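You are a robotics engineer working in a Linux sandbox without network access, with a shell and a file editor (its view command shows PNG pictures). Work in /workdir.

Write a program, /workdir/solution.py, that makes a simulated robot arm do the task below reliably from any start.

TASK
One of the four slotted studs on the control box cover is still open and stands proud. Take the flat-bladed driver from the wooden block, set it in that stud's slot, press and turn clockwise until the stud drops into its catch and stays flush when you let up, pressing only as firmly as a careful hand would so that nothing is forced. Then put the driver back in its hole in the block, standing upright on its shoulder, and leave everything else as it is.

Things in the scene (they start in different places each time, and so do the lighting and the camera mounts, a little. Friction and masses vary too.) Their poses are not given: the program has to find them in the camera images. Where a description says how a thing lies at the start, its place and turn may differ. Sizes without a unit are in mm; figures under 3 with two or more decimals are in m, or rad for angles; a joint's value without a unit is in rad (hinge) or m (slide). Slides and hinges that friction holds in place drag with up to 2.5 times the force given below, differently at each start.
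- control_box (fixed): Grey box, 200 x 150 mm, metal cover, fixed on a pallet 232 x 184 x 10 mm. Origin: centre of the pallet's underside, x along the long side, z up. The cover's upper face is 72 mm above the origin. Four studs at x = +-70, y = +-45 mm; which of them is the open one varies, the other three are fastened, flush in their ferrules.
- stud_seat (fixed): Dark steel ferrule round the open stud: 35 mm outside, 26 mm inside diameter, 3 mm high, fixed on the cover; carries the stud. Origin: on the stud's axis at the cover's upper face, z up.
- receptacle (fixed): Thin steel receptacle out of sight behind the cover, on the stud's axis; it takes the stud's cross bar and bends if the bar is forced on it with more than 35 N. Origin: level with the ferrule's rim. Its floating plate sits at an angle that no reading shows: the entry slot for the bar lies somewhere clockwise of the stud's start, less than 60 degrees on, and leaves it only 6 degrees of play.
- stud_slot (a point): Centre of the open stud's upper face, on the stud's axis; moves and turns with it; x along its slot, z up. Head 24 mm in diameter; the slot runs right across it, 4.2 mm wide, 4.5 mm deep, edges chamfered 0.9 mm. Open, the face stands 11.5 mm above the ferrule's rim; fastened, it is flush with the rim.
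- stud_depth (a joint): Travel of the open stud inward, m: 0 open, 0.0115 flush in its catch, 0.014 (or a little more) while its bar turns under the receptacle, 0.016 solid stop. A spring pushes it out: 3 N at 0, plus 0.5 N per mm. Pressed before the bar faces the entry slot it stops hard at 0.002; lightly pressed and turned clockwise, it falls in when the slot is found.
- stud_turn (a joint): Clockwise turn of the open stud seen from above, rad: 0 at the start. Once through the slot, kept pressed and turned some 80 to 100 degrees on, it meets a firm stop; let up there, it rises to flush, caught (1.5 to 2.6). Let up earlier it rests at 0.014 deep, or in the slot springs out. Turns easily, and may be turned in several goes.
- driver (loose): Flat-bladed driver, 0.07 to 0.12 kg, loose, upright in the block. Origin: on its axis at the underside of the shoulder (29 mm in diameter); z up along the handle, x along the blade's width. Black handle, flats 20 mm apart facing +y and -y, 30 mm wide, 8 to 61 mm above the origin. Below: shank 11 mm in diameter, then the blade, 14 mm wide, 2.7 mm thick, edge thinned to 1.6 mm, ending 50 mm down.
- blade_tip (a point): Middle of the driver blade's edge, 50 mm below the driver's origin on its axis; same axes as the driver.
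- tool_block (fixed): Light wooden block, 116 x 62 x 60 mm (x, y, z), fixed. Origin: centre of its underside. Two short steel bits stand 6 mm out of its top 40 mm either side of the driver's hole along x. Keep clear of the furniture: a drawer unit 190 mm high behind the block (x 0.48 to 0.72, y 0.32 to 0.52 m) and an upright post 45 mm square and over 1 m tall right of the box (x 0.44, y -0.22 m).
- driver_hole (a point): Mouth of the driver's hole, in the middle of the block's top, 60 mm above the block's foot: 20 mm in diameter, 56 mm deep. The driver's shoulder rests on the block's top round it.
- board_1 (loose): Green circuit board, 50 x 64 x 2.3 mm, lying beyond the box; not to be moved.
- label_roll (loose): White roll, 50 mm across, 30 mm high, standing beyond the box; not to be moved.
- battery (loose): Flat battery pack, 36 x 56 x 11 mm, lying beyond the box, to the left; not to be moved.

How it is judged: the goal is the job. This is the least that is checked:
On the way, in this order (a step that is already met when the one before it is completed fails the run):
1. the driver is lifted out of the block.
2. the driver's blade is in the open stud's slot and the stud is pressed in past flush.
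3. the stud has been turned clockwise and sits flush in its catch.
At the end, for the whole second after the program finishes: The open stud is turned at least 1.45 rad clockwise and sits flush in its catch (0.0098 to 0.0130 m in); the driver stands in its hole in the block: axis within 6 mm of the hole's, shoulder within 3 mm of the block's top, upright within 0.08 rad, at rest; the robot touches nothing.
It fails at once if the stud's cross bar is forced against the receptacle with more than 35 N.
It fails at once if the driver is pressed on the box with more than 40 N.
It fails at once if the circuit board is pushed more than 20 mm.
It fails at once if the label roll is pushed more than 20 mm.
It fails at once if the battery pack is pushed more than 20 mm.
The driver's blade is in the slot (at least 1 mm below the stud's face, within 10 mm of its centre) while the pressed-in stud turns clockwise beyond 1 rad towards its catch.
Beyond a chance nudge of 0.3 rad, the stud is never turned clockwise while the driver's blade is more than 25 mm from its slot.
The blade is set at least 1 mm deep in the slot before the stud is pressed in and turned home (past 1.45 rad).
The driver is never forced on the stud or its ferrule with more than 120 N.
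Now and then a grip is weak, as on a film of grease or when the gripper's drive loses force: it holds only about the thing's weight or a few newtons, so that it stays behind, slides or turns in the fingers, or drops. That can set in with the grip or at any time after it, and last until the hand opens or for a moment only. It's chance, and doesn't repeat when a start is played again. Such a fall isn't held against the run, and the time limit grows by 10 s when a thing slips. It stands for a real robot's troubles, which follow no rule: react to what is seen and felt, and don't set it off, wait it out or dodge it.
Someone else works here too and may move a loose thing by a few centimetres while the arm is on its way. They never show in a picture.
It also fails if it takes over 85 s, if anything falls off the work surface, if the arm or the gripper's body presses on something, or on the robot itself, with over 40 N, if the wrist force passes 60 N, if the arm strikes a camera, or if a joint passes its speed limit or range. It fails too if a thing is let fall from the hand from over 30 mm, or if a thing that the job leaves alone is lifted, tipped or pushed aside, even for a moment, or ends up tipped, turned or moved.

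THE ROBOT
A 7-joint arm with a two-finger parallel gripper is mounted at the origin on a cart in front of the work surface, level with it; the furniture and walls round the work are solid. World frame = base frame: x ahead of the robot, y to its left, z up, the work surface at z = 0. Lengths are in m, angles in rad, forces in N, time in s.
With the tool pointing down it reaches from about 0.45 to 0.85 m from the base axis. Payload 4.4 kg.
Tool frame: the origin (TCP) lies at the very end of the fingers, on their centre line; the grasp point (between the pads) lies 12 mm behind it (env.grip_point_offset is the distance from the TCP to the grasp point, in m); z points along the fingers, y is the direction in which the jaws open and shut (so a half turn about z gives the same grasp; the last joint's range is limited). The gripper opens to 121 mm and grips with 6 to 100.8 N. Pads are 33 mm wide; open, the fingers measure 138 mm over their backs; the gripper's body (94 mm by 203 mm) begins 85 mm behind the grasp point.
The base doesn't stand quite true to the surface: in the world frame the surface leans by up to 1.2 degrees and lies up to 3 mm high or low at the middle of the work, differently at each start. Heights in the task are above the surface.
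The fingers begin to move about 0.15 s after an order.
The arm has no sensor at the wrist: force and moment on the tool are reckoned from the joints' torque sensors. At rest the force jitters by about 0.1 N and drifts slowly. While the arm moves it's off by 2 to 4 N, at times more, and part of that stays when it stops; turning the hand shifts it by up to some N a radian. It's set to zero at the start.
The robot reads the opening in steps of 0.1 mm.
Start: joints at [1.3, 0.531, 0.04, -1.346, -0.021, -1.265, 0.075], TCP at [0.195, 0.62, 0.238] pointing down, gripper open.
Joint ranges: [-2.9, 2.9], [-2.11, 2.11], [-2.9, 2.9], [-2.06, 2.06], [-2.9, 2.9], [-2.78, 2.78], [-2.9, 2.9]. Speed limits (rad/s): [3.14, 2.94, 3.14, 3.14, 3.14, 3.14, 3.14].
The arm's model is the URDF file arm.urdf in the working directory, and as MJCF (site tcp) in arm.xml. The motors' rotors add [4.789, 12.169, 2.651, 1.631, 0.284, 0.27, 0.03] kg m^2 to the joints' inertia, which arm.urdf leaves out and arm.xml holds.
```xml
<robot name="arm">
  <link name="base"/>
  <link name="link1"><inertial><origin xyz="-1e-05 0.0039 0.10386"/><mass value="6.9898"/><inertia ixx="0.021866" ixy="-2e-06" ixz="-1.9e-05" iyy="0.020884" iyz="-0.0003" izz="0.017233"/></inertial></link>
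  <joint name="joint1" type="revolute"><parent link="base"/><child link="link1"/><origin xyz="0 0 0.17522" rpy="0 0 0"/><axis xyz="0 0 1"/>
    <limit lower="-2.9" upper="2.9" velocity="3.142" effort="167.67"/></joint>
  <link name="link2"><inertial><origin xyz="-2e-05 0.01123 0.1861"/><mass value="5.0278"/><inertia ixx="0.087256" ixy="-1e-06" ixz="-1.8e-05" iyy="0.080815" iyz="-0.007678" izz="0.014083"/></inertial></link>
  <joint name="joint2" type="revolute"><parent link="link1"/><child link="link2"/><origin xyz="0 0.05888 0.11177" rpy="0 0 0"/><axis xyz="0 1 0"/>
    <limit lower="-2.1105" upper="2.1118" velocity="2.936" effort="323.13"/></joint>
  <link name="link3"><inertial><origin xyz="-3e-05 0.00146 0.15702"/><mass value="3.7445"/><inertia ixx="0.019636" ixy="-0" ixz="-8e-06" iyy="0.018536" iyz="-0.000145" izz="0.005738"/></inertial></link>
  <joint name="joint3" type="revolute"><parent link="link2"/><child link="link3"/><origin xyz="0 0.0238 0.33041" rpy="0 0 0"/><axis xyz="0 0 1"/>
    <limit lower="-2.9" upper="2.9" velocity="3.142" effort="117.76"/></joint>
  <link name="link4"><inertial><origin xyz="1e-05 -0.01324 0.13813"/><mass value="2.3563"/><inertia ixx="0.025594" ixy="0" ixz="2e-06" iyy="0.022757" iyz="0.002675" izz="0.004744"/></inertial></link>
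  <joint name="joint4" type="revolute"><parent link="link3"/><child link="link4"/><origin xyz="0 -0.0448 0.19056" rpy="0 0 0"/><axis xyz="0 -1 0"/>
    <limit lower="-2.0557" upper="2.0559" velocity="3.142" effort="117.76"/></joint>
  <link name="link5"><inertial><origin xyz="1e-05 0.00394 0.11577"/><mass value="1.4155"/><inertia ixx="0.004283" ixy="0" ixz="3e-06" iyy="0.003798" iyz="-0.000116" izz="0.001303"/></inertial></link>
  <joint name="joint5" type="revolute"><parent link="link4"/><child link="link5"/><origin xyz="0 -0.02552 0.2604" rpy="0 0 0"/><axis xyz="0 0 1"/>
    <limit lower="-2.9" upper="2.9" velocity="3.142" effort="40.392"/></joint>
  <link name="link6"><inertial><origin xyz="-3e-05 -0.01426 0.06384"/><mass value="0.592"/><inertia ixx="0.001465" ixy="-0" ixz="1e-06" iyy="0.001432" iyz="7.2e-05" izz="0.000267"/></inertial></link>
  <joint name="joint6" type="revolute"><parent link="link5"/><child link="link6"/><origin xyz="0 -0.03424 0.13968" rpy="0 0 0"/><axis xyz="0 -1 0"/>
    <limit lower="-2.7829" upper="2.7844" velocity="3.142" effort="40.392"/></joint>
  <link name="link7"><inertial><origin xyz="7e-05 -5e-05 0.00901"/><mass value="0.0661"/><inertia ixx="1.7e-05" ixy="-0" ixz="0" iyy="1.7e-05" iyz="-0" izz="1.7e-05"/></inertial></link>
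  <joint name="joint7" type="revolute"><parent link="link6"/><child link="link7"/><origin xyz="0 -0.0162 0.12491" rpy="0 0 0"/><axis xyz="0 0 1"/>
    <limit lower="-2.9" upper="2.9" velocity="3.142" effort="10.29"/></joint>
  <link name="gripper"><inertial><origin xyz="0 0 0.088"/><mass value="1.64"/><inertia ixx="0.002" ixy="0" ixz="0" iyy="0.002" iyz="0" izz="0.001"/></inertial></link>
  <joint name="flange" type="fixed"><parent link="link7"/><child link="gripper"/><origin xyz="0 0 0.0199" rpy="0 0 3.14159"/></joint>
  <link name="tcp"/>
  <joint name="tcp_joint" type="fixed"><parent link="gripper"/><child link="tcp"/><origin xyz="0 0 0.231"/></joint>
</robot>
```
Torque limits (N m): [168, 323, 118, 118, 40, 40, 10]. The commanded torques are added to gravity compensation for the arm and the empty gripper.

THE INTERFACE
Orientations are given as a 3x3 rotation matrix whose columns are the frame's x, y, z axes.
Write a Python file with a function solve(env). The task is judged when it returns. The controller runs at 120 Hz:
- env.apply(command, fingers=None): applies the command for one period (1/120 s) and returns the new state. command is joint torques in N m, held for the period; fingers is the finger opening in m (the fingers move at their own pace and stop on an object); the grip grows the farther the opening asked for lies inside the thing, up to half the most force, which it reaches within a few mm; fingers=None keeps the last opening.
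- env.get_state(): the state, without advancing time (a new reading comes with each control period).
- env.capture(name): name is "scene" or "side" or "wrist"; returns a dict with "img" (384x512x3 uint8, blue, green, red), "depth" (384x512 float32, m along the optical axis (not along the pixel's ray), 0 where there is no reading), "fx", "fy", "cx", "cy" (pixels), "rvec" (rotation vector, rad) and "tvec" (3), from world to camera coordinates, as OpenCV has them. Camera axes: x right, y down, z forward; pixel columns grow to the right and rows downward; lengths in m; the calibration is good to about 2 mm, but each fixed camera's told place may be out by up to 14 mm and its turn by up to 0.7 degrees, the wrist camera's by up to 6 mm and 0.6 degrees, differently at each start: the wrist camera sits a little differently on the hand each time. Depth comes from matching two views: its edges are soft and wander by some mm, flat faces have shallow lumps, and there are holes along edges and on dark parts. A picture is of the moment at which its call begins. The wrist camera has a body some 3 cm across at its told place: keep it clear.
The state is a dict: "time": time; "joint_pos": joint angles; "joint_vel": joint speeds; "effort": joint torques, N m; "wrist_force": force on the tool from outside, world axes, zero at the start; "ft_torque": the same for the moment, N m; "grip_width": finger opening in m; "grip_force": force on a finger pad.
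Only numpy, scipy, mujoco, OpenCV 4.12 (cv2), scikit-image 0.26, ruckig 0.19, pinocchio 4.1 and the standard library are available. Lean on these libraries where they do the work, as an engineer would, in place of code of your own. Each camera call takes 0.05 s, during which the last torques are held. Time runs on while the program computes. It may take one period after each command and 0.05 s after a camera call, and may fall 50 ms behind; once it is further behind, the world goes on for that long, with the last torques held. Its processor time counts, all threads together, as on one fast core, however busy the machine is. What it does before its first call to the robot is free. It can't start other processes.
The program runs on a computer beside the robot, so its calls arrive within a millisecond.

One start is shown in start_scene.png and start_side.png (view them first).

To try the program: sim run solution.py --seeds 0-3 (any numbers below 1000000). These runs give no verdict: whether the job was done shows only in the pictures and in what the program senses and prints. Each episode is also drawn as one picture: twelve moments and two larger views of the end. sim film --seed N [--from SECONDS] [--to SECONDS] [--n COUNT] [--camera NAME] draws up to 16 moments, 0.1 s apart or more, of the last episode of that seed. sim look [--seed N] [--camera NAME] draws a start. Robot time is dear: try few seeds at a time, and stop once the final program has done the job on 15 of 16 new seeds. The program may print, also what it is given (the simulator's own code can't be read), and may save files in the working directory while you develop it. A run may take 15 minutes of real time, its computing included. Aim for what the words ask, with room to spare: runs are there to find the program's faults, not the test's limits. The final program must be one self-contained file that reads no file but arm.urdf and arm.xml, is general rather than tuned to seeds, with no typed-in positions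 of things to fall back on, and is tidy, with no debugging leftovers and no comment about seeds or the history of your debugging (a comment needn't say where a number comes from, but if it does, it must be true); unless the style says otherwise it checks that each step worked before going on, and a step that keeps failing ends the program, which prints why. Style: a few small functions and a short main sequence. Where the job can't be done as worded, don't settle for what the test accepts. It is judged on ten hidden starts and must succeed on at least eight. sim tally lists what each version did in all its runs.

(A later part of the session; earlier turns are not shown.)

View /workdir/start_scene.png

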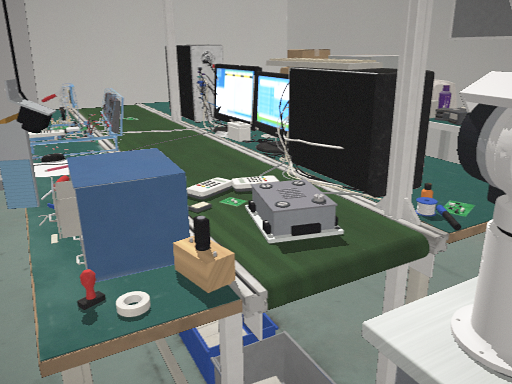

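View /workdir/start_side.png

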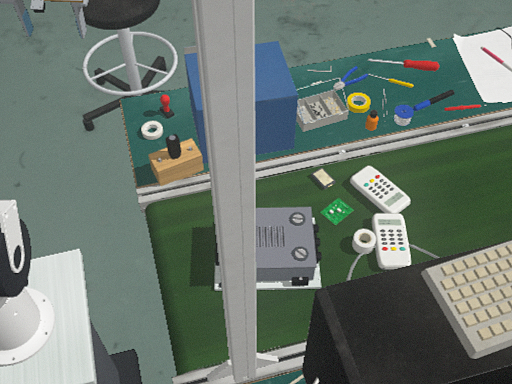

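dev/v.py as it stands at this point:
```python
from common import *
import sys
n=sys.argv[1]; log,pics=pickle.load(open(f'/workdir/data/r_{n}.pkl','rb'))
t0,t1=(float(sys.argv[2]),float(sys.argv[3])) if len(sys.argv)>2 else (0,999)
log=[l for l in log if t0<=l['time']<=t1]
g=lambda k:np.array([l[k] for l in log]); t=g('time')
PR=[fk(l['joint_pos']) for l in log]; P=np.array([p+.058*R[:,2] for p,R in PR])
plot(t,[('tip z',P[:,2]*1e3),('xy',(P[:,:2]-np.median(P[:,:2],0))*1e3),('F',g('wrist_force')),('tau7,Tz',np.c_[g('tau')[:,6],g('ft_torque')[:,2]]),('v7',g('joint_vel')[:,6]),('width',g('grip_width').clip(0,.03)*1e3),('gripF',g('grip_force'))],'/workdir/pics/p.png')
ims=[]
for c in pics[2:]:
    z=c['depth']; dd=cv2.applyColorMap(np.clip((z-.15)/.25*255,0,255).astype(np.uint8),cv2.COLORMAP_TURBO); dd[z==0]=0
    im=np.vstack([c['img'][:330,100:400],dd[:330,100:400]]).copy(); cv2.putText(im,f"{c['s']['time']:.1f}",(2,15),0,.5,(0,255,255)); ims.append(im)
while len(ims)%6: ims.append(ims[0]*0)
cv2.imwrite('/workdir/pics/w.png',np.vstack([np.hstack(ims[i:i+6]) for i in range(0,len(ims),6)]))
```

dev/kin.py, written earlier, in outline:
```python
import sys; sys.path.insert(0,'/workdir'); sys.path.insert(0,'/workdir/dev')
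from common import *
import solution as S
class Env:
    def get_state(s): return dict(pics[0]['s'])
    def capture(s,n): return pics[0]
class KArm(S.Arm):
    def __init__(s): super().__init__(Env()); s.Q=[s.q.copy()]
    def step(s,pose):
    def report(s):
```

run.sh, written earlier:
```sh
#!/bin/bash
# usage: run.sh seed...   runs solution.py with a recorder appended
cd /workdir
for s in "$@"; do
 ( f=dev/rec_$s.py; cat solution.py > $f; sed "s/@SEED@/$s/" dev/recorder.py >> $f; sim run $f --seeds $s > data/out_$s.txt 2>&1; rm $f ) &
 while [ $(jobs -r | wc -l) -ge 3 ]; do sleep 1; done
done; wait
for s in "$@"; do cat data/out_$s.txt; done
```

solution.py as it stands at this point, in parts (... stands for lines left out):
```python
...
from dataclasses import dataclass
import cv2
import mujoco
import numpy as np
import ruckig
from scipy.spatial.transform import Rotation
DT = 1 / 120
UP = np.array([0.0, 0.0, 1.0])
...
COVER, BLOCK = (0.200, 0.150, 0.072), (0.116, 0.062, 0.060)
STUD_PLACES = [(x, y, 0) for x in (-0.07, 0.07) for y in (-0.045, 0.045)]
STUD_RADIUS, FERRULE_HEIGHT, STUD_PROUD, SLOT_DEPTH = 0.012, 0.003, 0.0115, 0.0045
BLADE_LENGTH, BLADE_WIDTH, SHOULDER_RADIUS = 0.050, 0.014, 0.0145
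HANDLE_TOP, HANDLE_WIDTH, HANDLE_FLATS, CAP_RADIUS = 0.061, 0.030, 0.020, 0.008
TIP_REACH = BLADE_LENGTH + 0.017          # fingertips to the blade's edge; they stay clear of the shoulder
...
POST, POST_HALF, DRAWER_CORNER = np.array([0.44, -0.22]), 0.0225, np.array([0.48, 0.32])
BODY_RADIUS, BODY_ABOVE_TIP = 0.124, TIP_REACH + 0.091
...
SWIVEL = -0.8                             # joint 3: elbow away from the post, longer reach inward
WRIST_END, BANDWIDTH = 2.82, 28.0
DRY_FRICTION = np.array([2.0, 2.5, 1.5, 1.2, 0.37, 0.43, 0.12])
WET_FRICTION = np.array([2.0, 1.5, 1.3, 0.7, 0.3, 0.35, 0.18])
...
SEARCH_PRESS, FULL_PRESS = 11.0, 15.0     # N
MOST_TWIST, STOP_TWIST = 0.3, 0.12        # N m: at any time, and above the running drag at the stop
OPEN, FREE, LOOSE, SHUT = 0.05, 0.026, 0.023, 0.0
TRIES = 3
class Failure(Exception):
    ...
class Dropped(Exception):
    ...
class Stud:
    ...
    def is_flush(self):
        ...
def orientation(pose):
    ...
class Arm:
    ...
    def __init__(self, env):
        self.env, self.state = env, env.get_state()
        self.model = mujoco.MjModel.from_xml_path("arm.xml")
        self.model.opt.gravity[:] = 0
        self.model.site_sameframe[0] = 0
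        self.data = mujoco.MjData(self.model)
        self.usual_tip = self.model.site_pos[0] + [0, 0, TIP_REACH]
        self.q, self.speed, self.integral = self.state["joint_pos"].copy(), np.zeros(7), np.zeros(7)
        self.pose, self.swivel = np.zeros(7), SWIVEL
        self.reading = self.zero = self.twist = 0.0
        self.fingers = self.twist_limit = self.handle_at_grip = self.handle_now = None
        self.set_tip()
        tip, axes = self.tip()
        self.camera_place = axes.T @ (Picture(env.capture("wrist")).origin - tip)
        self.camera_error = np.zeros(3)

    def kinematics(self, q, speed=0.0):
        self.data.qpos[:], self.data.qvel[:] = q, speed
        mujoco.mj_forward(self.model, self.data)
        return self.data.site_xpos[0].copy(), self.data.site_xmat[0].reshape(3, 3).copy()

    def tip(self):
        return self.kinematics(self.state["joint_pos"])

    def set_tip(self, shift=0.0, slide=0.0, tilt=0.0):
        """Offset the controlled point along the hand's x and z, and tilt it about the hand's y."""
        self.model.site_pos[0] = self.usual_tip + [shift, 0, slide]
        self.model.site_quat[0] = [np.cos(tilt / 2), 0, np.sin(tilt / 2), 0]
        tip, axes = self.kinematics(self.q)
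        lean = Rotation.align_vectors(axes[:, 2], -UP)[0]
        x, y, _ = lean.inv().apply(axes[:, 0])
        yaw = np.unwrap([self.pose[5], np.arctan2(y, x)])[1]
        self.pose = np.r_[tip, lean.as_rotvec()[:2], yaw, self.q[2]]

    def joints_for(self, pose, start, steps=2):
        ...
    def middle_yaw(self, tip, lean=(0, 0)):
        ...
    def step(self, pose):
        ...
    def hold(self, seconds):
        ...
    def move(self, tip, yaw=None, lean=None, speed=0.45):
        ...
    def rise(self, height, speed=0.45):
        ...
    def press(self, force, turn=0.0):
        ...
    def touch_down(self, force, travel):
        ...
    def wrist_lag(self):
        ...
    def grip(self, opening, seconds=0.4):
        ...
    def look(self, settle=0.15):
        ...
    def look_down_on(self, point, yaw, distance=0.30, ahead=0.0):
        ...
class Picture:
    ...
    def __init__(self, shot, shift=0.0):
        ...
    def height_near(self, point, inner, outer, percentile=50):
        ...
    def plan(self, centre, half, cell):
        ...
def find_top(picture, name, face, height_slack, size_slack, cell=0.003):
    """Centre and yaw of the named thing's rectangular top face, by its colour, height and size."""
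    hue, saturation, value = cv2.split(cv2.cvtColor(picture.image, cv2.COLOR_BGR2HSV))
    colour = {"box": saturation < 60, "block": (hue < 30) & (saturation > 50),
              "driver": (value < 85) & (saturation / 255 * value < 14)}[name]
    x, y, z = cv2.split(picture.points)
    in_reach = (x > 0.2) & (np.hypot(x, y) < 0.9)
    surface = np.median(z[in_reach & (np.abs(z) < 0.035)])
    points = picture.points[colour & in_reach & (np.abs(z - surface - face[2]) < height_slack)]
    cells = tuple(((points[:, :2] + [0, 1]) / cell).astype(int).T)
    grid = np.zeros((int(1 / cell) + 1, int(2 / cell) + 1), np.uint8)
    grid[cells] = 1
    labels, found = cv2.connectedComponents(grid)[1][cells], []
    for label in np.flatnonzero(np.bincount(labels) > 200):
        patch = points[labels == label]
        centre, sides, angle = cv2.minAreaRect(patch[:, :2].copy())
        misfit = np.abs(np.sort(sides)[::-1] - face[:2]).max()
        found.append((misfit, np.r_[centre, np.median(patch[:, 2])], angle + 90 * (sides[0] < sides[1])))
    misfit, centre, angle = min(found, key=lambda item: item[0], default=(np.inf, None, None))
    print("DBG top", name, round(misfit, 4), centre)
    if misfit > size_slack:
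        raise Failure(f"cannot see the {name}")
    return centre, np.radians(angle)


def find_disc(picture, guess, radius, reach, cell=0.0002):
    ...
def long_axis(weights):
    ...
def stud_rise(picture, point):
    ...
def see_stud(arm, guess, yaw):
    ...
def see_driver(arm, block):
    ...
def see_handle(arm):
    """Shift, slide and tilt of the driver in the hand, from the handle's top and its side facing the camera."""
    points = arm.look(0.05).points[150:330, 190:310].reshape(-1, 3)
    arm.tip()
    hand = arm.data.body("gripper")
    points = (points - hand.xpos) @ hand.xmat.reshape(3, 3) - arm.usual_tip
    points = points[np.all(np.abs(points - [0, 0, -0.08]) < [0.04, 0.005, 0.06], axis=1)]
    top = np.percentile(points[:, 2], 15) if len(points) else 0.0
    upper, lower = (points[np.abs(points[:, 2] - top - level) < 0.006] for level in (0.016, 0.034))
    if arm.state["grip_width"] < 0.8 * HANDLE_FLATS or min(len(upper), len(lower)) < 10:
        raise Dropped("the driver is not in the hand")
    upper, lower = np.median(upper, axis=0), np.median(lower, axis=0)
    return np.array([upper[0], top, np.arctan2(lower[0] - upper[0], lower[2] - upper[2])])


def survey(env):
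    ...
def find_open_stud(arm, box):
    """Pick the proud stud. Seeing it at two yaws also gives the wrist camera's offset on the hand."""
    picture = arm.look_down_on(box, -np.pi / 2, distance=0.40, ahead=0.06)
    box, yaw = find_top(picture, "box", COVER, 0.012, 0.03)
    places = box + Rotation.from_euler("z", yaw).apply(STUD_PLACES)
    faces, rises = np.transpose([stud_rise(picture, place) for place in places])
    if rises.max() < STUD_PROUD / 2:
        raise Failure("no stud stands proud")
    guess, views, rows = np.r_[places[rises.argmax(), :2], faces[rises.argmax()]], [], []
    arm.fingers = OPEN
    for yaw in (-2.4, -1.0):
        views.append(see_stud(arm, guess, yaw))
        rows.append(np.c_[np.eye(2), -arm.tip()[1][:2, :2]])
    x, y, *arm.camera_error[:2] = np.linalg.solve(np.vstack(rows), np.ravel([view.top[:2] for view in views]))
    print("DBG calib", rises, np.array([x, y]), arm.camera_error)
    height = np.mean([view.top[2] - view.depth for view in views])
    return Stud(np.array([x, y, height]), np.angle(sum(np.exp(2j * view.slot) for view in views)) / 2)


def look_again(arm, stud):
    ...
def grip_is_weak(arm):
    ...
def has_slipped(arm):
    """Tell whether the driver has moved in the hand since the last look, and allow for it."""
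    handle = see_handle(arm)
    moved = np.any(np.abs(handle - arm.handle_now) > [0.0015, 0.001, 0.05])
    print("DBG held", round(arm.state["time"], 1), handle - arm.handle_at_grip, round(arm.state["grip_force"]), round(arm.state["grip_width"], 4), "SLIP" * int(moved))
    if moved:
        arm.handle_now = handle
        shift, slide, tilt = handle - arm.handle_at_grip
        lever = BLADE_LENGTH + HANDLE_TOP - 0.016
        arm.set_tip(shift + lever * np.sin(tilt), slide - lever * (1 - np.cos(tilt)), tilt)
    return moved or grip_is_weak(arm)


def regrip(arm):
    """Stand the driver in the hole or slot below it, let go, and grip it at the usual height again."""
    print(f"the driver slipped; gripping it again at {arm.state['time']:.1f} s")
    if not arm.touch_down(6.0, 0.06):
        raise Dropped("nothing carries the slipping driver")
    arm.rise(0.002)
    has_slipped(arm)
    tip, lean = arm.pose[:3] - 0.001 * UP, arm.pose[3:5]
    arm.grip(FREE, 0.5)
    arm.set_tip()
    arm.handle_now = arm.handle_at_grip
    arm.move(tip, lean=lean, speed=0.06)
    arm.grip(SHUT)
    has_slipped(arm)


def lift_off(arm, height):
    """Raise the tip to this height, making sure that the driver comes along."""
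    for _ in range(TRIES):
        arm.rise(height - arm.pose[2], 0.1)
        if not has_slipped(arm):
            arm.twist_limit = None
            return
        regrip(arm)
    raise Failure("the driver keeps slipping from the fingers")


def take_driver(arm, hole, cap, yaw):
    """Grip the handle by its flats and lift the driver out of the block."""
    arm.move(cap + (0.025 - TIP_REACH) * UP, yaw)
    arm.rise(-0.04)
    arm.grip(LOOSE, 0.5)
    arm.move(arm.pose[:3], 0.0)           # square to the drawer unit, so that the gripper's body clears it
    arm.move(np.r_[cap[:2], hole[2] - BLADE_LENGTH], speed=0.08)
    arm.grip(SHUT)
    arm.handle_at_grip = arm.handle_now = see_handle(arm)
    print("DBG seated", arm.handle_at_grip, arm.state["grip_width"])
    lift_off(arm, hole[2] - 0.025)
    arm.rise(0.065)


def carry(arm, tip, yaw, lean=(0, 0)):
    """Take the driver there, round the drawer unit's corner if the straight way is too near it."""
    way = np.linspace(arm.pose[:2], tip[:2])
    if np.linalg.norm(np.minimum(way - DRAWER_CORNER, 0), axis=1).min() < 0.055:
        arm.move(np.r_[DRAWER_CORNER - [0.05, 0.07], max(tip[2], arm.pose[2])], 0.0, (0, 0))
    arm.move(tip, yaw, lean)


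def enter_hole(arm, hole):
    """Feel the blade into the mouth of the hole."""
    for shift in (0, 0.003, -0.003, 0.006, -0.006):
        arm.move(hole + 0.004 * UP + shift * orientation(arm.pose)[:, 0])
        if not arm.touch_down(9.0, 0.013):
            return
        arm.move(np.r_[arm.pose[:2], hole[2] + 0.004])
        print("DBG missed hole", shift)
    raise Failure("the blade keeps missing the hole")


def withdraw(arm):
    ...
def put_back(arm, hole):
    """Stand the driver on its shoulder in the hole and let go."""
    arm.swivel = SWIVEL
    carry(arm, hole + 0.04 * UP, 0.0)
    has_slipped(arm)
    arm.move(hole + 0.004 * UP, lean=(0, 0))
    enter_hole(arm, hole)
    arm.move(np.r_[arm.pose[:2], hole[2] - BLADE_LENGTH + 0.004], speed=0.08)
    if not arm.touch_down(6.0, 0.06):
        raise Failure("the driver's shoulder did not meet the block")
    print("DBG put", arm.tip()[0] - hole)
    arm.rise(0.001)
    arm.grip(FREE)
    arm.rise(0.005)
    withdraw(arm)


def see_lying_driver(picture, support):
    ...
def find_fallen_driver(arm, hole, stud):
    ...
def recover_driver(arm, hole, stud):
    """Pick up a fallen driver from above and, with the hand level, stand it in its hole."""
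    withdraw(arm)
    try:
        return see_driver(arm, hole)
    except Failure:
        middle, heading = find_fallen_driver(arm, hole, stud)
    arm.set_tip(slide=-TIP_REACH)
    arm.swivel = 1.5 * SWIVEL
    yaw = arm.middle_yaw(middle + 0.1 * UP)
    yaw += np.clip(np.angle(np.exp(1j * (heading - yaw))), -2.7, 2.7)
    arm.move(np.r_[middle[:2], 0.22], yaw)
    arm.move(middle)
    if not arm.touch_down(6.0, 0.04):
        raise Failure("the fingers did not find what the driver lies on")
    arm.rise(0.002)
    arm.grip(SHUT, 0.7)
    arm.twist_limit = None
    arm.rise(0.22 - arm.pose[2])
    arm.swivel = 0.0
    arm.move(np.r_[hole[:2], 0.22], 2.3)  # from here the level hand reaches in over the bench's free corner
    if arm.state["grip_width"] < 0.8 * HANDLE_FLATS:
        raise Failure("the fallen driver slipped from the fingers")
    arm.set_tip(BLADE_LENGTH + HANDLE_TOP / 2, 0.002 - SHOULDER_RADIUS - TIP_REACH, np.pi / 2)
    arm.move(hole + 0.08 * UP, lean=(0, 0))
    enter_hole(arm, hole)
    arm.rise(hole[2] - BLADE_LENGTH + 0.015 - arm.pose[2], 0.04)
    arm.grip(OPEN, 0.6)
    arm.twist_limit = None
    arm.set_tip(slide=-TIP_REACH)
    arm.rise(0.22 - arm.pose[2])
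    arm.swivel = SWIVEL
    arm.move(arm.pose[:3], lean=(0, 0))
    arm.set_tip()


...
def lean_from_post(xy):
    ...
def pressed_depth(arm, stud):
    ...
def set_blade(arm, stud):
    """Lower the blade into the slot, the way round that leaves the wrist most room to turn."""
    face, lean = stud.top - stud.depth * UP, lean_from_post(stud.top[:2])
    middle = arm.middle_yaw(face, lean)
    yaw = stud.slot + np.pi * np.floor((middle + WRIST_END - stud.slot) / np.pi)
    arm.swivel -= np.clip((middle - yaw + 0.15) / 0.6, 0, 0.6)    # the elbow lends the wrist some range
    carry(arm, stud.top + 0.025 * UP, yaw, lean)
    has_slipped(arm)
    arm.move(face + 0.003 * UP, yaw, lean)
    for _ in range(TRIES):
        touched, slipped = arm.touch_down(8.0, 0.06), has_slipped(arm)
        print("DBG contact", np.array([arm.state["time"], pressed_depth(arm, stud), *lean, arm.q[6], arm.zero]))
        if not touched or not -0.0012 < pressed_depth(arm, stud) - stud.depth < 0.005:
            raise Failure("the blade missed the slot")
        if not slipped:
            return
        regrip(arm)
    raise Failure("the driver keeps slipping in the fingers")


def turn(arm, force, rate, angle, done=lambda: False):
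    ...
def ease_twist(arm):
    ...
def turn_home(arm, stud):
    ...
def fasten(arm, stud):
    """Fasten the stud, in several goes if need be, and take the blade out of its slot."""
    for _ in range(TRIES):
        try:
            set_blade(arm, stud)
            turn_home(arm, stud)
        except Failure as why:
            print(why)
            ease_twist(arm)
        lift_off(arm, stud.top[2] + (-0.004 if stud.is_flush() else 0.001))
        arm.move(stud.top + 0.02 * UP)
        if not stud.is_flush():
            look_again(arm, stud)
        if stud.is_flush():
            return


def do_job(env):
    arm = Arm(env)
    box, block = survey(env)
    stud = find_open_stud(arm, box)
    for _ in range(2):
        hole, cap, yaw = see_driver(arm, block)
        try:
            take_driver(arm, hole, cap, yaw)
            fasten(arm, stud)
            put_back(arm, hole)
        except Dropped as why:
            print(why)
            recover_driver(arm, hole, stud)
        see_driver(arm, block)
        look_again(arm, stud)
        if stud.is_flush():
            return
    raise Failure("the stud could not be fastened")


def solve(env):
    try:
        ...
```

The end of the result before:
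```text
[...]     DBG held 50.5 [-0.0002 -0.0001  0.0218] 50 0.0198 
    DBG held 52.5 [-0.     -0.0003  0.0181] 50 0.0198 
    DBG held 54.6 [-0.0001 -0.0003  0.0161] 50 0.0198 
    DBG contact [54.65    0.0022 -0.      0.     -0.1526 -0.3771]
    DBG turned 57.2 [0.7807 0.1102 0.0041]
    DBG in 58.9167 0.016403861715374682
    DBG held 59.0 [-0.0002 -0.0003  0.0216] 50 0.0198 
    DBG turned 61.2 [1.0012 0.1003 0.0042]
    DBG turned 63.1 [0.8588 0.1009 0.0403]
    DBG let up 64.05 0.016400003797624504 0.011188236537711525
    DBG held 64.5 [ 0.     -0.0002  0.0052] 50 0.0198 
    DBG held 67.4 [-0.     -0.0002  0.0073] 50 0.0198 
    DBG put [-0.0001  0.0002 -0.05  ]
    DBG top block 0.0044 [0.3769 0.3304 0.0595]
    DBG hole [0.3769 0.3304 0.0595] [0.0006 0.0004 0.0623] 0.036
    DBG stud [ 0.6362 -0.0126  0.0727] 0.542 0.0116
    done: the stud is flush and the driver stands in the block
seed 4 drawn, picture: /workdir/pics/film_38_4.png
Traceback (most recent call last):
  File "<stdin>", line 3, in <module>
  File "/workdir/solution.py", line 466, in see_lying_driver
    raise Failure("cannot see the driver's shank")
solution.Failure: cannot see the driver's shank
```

```bash
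cd /workdir; sim film --seed 4 --from 24 --to 40 --n 12 --camera scene; cd dev; python3 v.py 4 20 42
```

View /workdir/pics/p.png

```text
picture: /workdir/pics/part_1_4.png
```

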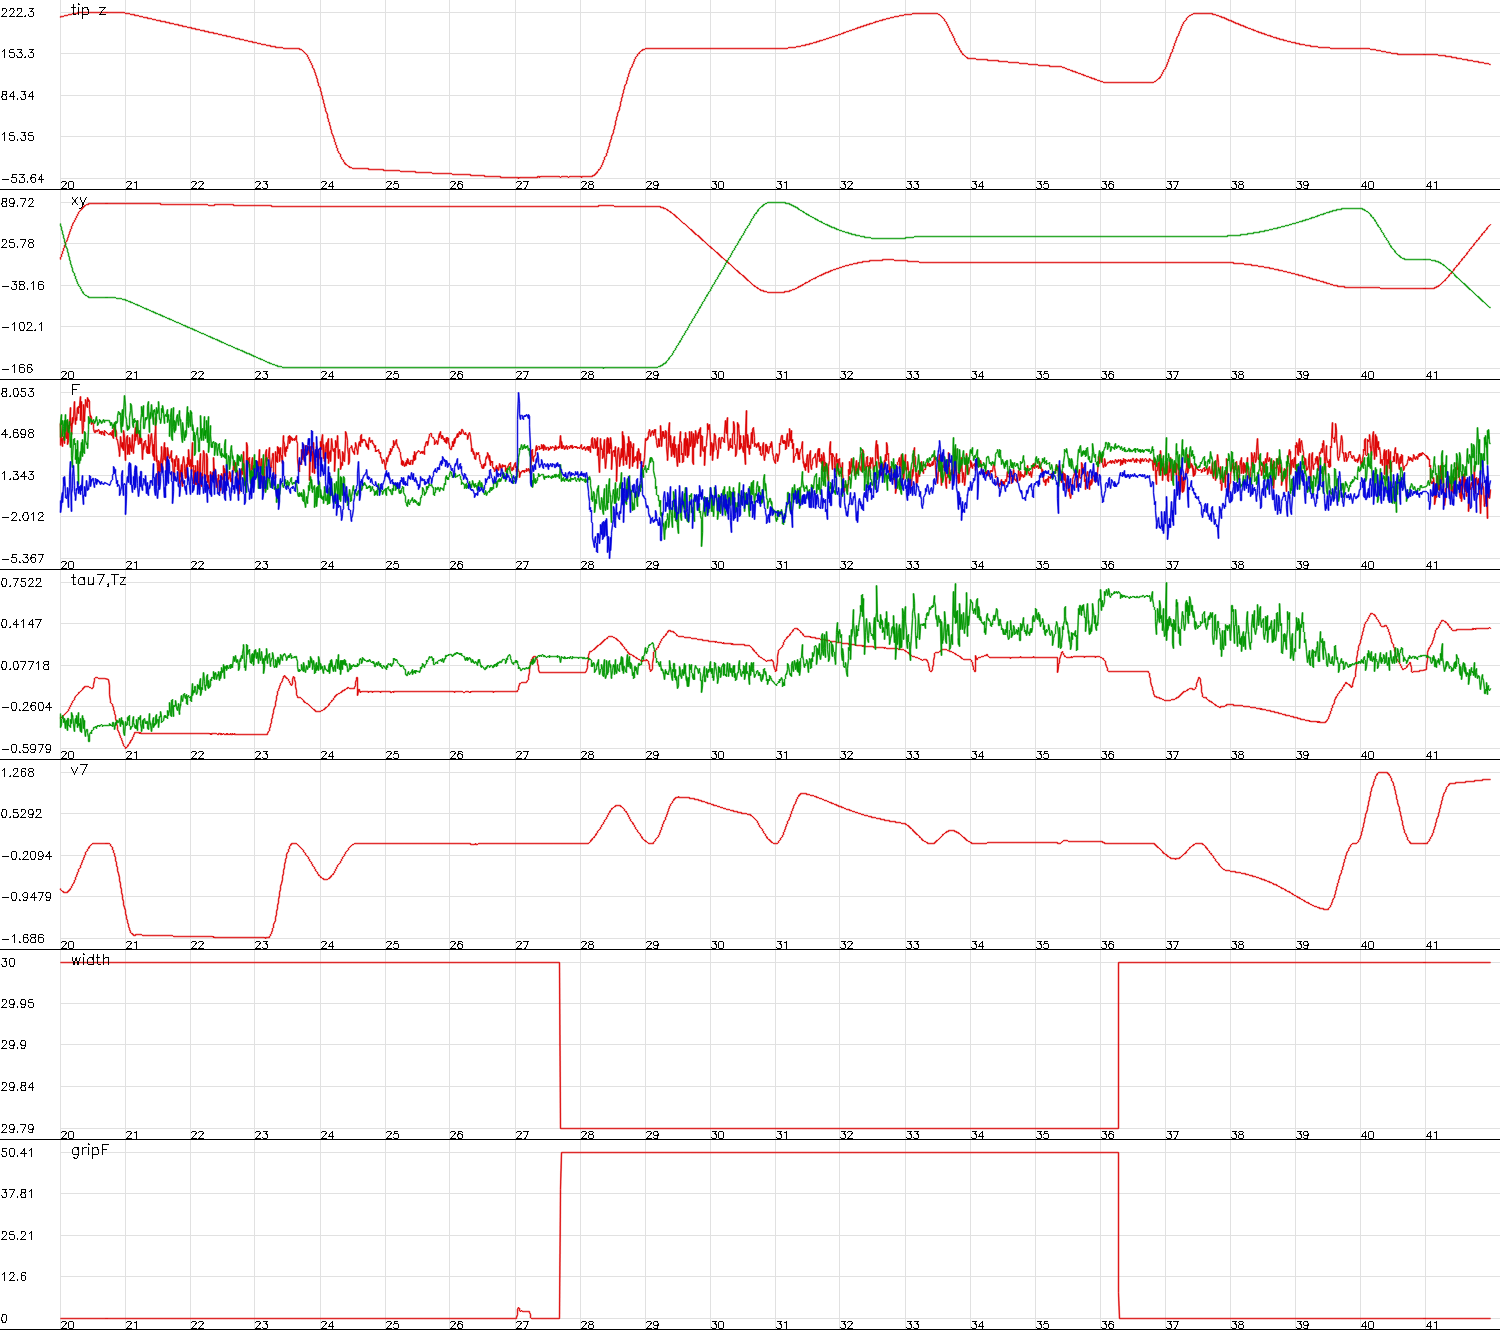

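View /workdir/pics/part_1_4.png

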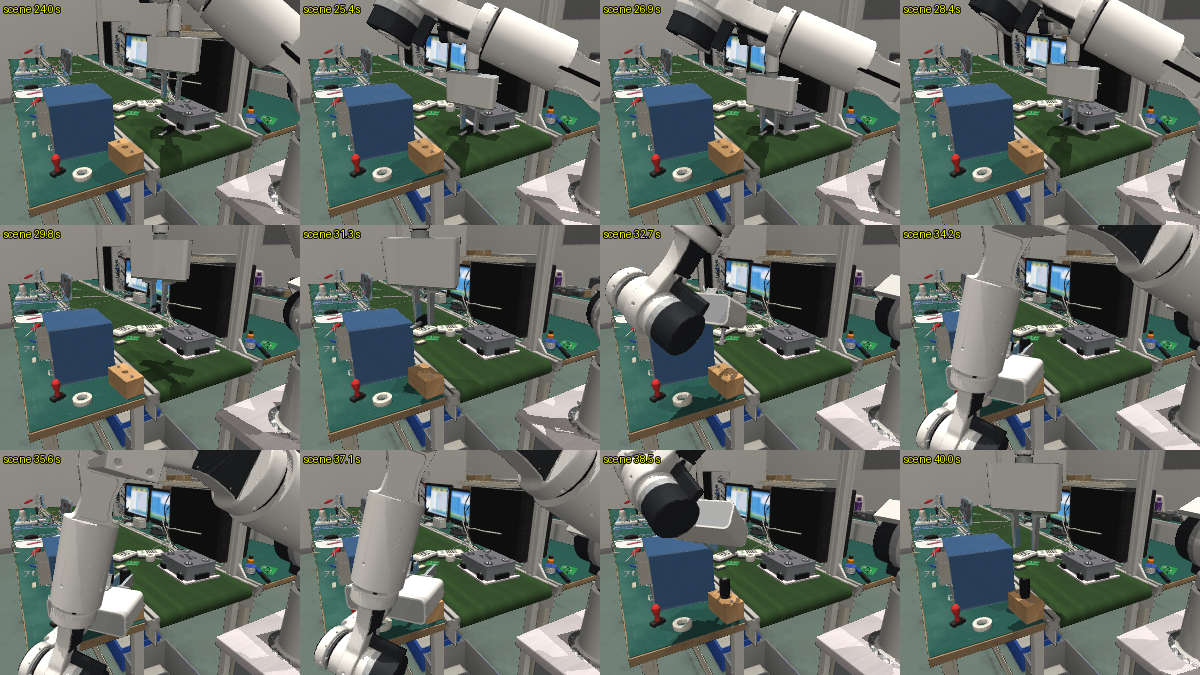

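```bash
cd /workdir; python3 - <<'E'
s=open('dev/main.py').read()
def rep(a,b):
    global s
    assert s.count(a)==1,(a,s.count(a)); s=s.replace(a,b)
rep('(hue < 30) & (saturation > 50)','(hue < 38) & (saturation > 35)')
rep('''    def set_tip(self''','''    def in_hand(self, points):
        """World points in the hand's axes, measured from where the tip usually is."""
        self.kinematics(self.state["joint_pos"])
        hand = self.data.body("gripper")
        return (points - hand.xpos) @ hand.xmat.reshape(3, 3) - self.usual_tip

    def set_tip(self''')
rep('''    points = arm.look(0.05).points[150:330, 190:310].reshape(-1, 3)
    arm.tip()
    hand = arm.data.body("gripper")
    points = (points - hand.xpos) @ hand.xmat.reshape(3, 3) - arm.usual_tip
''','''    points = arm.in_hand(arm.look(0.05).points[150:330, 190:310].reshape(-1, 3))
''')
rep('''    x, y, *arm.camera_error[:2] = np.linalg.solve(np.vstack(rows), np.ravel([view.top[:2] for view in views]))
    print("DBG calib", rises, np.array([x, y]), arm.camera_error)
''','''    seen = np.ravel([view.top[:2] for view in views])
    centre, arm.camera_error[:2] = np.split(np.linalg.solve(np.vstack(rows), seen), 2)
    print("DBG calib", rises, centre, arm.camera_error)
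''')
rep("Stud(np.array([x, y, height]),","Stud(np.r_[centre, height],")
a=s.index("    handle = see_handle(arm)\n    moved"); b=s.index("    return moved or grip_is_weak")
s=s[:a]+'''    handle = see_handle(arm)
    moved = np.any(np.abs(handle - arm.last_handle) > [0.0015, 0.001, 0.05])
    print("DBG held", round(arm.state["time"], 1), handle - arm.handle_at_grip, round(arm.state["grip_force"]), round(arm.state["grip_width"], 4), "SLIP" * int(moved))
    arm.last_handle, change = handle, handle - arm.handle_at_grip
    shift, slide, tilt = change * (np.abs(change) > [0.0015, 0, 0.05])
    lever = BLADE_LENGTH + HANDLE_TOP - 0.016
    arm.set_tip(shift + lever * np.sin(tilt), slide - lever * (1 - np.cos(tilt)), tilt)
'''+s[b:]
rep("    arm.handle_now = arm.handle_at_grip\n","")
s=s.replace("handle_now","last_handle")
rep("    arm.rise(0.065)\n","    arm.rise(0.065)\n    has_slipped(arm)\n")
rep("    enter_hole(arm, hole)\n    arm.move(np.r_","    enter_hole(arm, hole)\n    has_slipped(arm)\n    arm.move(np.r_")
rep('''        return see_driver(arm, hole)
    except''','''        see_driver(arm, hole)
        return                            # it fell back into its hole
    except''')
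rep('''        if stud.is_flush():
            return


def do_job''','''        if stud.is_flush():
            return
    raise Failure("the stud could not be fastened")


def do_job''')
rep("    for _ in range(2):\n","    for _ in range(TRIES):\n")
rep('''            return
    raise Failure("the stud could not be fastened")


def solve''','''            return
    raise Failure("the stud is still not flush")


def solve''')
open('dev/main.py','w').write(s)
E
cp dev/main.py solution.py; python3 - <<'E' | grep -v "^$"
import sys,glob; sys.path.insert(0,'dev')
from kin import *
for f in sorted(glob.glob('data/p0_*')):
    c=pickle.load(open(f,'rb'))['scene']
    class E: capture=staticmethod(lambda n:c)
    S.survey(E)
for f in sorted(glob.glob('data/r_*')):
    p=S.Picture(pickle.load(open(f,'rb'))[1][5]); h,_=S.find_top(p,'block',S.BLOCK,.015,.015,.002)
    k=(abs(p.points-h)<[.04,.02,.004]).all(2); print('      hsv',np.percentile(cv2.cvtColor(p.image,cv2.COLOR_BGR2HSV)[k],[5,95],axis=0).ravel())
E
rm -f pics/look_*; for s in $(seq 40 99); do sim look --seed $s --camera scene >/dev/null; done; python3 - <<'E'
import cv2,glob,numpy as np,os
f=sorted(glob.glob('pics/look_*.png'),key=os.path.getmtime)
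im=[cv2.resize(cv2.imread(x)[160:250,230:430],None,fx=1.5,fy=1.5,interpolation=cv2.INTER_CUBIC) for x in f]
for i,x in enumerate(im): cv2.putText(x,str(40+i),(2,14),0,.5,(0,255,255))
cv2.imwrite('pics/tile.png',np.vstack([np.hstack(im[i:i+6]) for i in range(0,60,6)]))
E
```

View /workdir/pics/tile.png

```text
DBG top box 0.0372 [ 0.6424 -0.0615  0.0675]
DBG top block 0.025 [0.4109 0.3208 0.0645]
DBG top box 0.0302 [0.5624 0.0874 0.0623]
DBG top block 0.0203 [0.3928 0.3047 0.0532]
DBG top box 0.0414 [ 0.5076 -0.0577  0.0772]
DBG top block 0.0213 [0.4018 0.3206 0.0696]
DBG top box 0.0182 [ 0.5541 -0.0217  0.0562]
DBG top block 0.0155 [0.3909 0.3057 0.051 ]
DBG top box 0.0365 [0.6152 0.0683 0.0751]
DBG top block 0.0296 [0.3941 0.3259 0.065 ]
DBG top box 0.0331 [0.613  0.0632 0.0641]
DBG top block 0.0331 [0.4201 0.3264 0.052 ]
DBG top box 0.0374 [0.5964 0.0102 0.0564]
DBG top block 0.0255 [0.4028 0.3139 0.0506]
DBG top box 0.0501 [0.591  0.0719 0.0844]
DBG top block 0.0198 [0.3904 0.2963 0.0656]
DBG top box 0.0331 [ 0.5495 -0.0275  0.058 ]
DBG top block 0.0225 [0.3885 0.3397 0.0478]
DBG top box 0.0341 [ 0.5463 -0.068   0.0673]
DBG top block 0.0238 [0.4123 0.307  0.0525]
DBG top box 0.0344 [ 0.5755 -0.0595  0.0766]
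DBG top block 0.0245 [0.3808 0.3261 0.0668]
DBG top box 0.0352 [ 0.5709 -0.048   0.0691]
DBG top block 0.0228 [0.4064 0.3743 0.0613]
DBG top box 0.0265 [0.5361 0.0228 0.0624]
DBG top block 0.017 [0.3748 0.3546 0.0555]
DBG top box 0.0469 [0.5563 0.0253 0.0713]
DBG top block 0.0169 [0.3898 0.3668 0.0619]
DBG top block 0.0049 [0.4155 0.3359 0.0675]
      hsv [ 16.  80. 150.  18.  99. 242.]
DBG top block 0.0047 [0.3919 0.3182 0.0642]
      hsv [ 17.  97. 162.  19. 117. 240.]
DBG top block 0.0047 [0.3894 0.3162 0.0634]
      hsv [ 17.  93. 146.  19. 103. 177.]
DBG top block 0.0044 [0.394  0.3447 0.0579]
      hsv [ 18.  87. 146.  20. 104. 229.]
DBG top block 0.0037 [0.403  0.3061 0.0588]
      hsv [ 17.  82. 137.  20. 107. 246.]
DBG top block 0.0035 [0.4101 0.3164 0.0532]
      hsv [ 19.  85. 150.  21. 105. 234.]
DBG top block 0.0037 [0.3909 0.3753 0.0601]
      hsv [ 19.  89. 121.  21. 114. 245.]
DBG top block 0.0044 [0.3684 0.3135 0.0618]
      hsv [ 19.    80.   151.    21.    97.   216.95]
DBG top block 0.0041 [0.4003 0.32   0.0622]
      hsv [ 18.  78. 159.  21. 104. 236.]
DBG top block 0.0041 [0.3916 0.3663 0.0604]
      hsv [ 18. 102. 153.  19. 113. 201.]
DBG top block 0.0045 [0.3778 0.3317 0.0595]
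      hsv [ 17.  68. 189.  24. 100. 237.]
DBG top block 0.0046 [0.3935 0.3844 0.0611]
      hsv [ 18.  93. 151.  20. 112. 224.]
```

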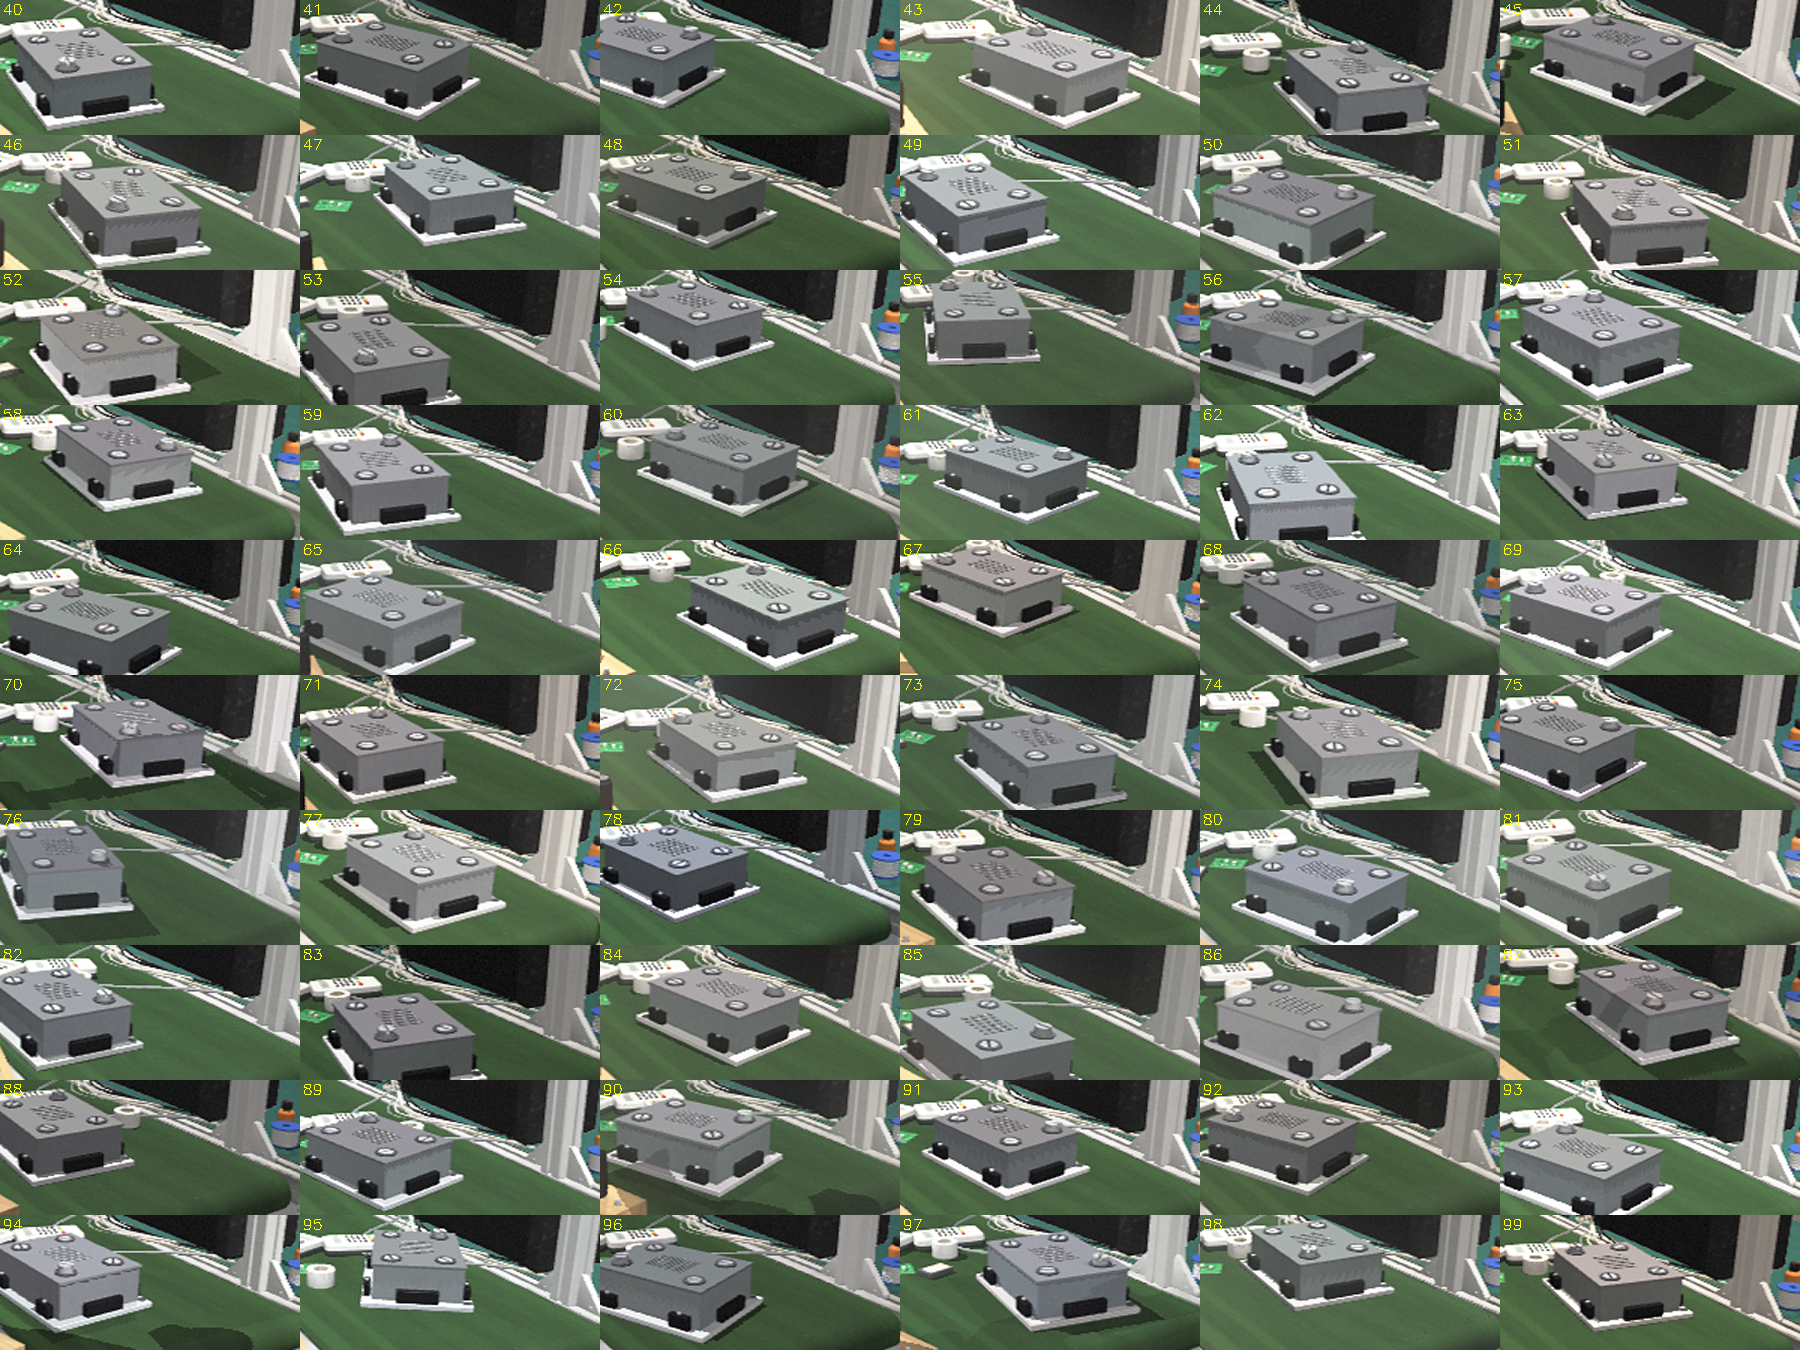

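```bash
cd /workdir; rm -f pics/look_*; dev/run.sh 97 58 66 | grep -v "1 run\|printed\|DBG top"
```

```text
seed 97: ran (40.24 s, 0.14 s of it while the program computed)
  peaks (forces smoothed over 0.04 s; joint_speed as a share of its limit): {'wrist_N': 14.72, 'joint_speed': 0.68}
    DBG stud [ 0.4283 -0.0587  0.0874] -0.872 0.0
    DBG stud [ 0.4285 -0.0585  0.0873] -0.841 1e-04
    DBG calib [ 0.     -0.0004 -0.0002  0.0112] [ 0.4282 -0.0585] [-0.0001  0.0002  0.    ]
    DBG hole [0.3847 0.3234 0.0608] [0.0016 0.     0.0621] 0.596
    DBG seated [ 0.0147 -0.1125  0.0036] 0.021014
    DBG held 12.2 [-0.0003 -0.0001 -0.0093] 50 0.0205 
    DBG held 12.9 [-0.0002 -0.0003 -0.0312] 50 0.0205 
    DBG held 14.9 [-0.0001 -0.0004 -0.0059] 50 0.0205 
    DBG held 17.1 [-0.0002 -0.0004 -0.0126] 50 0.0205 
    DBG contact [17.1167  0.0018 -0.      0.     -2.7808 -0.842 ]
    DBG turned 20.3 [0.9939 0.0716 0.0026]
    DBG in 21.925 0.016053561875404652
    DBG held 22.0 [-0.0002 -0.0005 -0.0106] 50 0.0206 
    DBG turned 24.2 [1.0012 0.0619 0.0025]
    DBG turned 26.1 [0.8475 0.0626 0.0427]
    DBG let up 27.0417 0.015956794823610246 0.010753371630745844
    DBG held 27.5 [-0.0002 -0.0004 -0.0039] 50 0.0205 
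    DBG held 29.4 [-0.0001 -0.0004 -0.0136] 50 0.0205 
    DBG held 31.3 [-0.0002 -0.0003 -0.0138] 50 0.0205 
    DBG put [-0.0001  0.0002 -0.0496]
    DBG hole [0.3848 0.3232 0.0608] [-0.0002  0.0004  0.0622] 0.019
    DBG stud [ 0.4282 -0.0585  0.0759] -0.212 0.0114
    done: the stud is flush and the driver stands in the block
seed 97 drawn, picture: /workdir/pics/film_39_97.png
seed 58: ran (40.12 s, 0.16 s of it while the program computed)
  peaks (forces smoothed over 0.04 s; joint_speed as a share of its limit): {'wrist_N': 14.91, 'joint_speed': 0.54}
    DBG stud [ 0.4857 -0.073   0.0829] 0.553 1e-04
    DBG stud [ 0.4899 -0.0726  0.0831] 0.572 -0.0002
    DBG calib [-0.0002 -0.0004 -0.0004  0.0113] [ 0.4875 -0.0703] [-0.0032  0.0007  0.    ]
    DBG hole [0.4002 0.3096 0.0627] [ 0.0014 -0.0016  0.0621] 0.484
    DBG seated [ 0.0151 -0.1123 -0.0296] 0.019817
    DBG held 12.2 [ 0.     -0.     -0.0006] 50 0.0198 
    DBG held 12.9 [-0.0001 -0.0002  0.0109] 50 0.0198 
    DBG held 14.4 [-0.0001 -0.0003  0.0221] 50 0.0198 
    DBG held 16.6 [-0.0001 -0.0002  0.0108] 50 0.0198 
    DBG contact [16.5583  0.002  -0.      0.     -1.1117  0.0254]
    DBG turned 19.6 [0.9447 0.1053 0.002 ]
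    DBG in 21.425 0.01622074877238401
    DBG held 21.5 [-0.0001 -0.0003  0.0063] 50 0.0198 
    DBG turned 23.8 [1.0012 0.1002 0.004 ]
    DBG turned 25.7 [0.8662 0.1002 0.042 ]
    DBG let up 26.5833 0.016087665621665408 0.010623741036627624
    DBG held 27.0 [-0.     -0.0003  0.0091] 50 0.0198 
    DBG held 29.4 [ 0.0001 -0.0002  0.0008] 50 0.0198 
    DBG held 31.3 [-0.0001 -0.0003  0.0184] 50 0.0198 
    DBG put [-0.0001  0.0002 -0.0496]
    DBG hole [0.4005 0.3094 0.0627] [-0.0004 -0.0002  0.0621] -0.017
    DBG stud [ 0.4873 -0.0703  0.0716] 1.209 0.0114
    done: the stud is flush and the driver stands in the block
seed 58 drawn, picture: /workdir/pics/film_41_58.png
seed 66: ran (39.78 s, 0.15 s of it while the program computed)
  peaks (forces smoothed over 0.04 s; joint_speed as a share of its limit): {'wrist_N': 15.94, 'joint_speed': 0.51}
    DBG stud [ 0.5561 -0.0677  0.08  ] 0.091 -1e-04
    DBG stud [ 0.5581 -0.0627  0.0801] 0.084 -0.0002
    DBG calib [-0.0003 -0.0004  0.0115 -0.    ] [ 0.5541 -0.064 ] [-0.001   0.0041  0.    ]
    DBG hole [0.402  0.3162 0.0599] [ 0.0008 -0.0018  0.0623] 0.228
    DBG seated [ 0.0141 -0.1123 -0.0043] 0.019817
    DBG held 12.2 [-0.     -0.      0.0052] 50 0.0198 
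    DBG held 12.9 [-0.0002 -0.0002  0.0119] 50 0.0198 
    DBG held 14.4 [-0.0001 -0.0002  0.016 ] 50 0.0198 
    DBG held 16.4 [ 0.0001 -0.0002  0.0058] 50 0.0198 
    DBG contact [16.375   0.0021 -0.      0.     -0.6211  0.1629]
    DBG turned 19.0 [0.8208 0.0791 0.0008]
    DBG in 20.5583 0.01636357378155032
    DBG held 20.7 [ 0.     -0.0003  0.0002] 50 0.0198 
    DBG turned 22.9 [1.0012 0.0727 0.0029]
    DBG turned 24.8 [0.8775 0.0727 0.0422]
    DBG let up 25.7333 0.016243793921970923 0.010856827344219212
    DBG held 26.2 [ 0.     -0.0003  0.0153] 50 0.0198 
    DBG held 28.8 [ 0.     -0.0003  0.0099] 50 0.0198 
    DBG held 30.8 [ 0.     -0.0002  0.0087] 50 0.0198 
    DBG put [-0.0002  0.0002 -0.0497]
    DBG hole [0.4022 0.3163 0.0599] [-0.0006 -0.0006  0.0624] -0.094
    DBG stud [ 0.5541 -0.064   0.0686] 0.905 0.0113
    done: the stud is flush and the driver stands in the block
seed 66 drawn, picture: /workdir/pics/film_40_66.png
```

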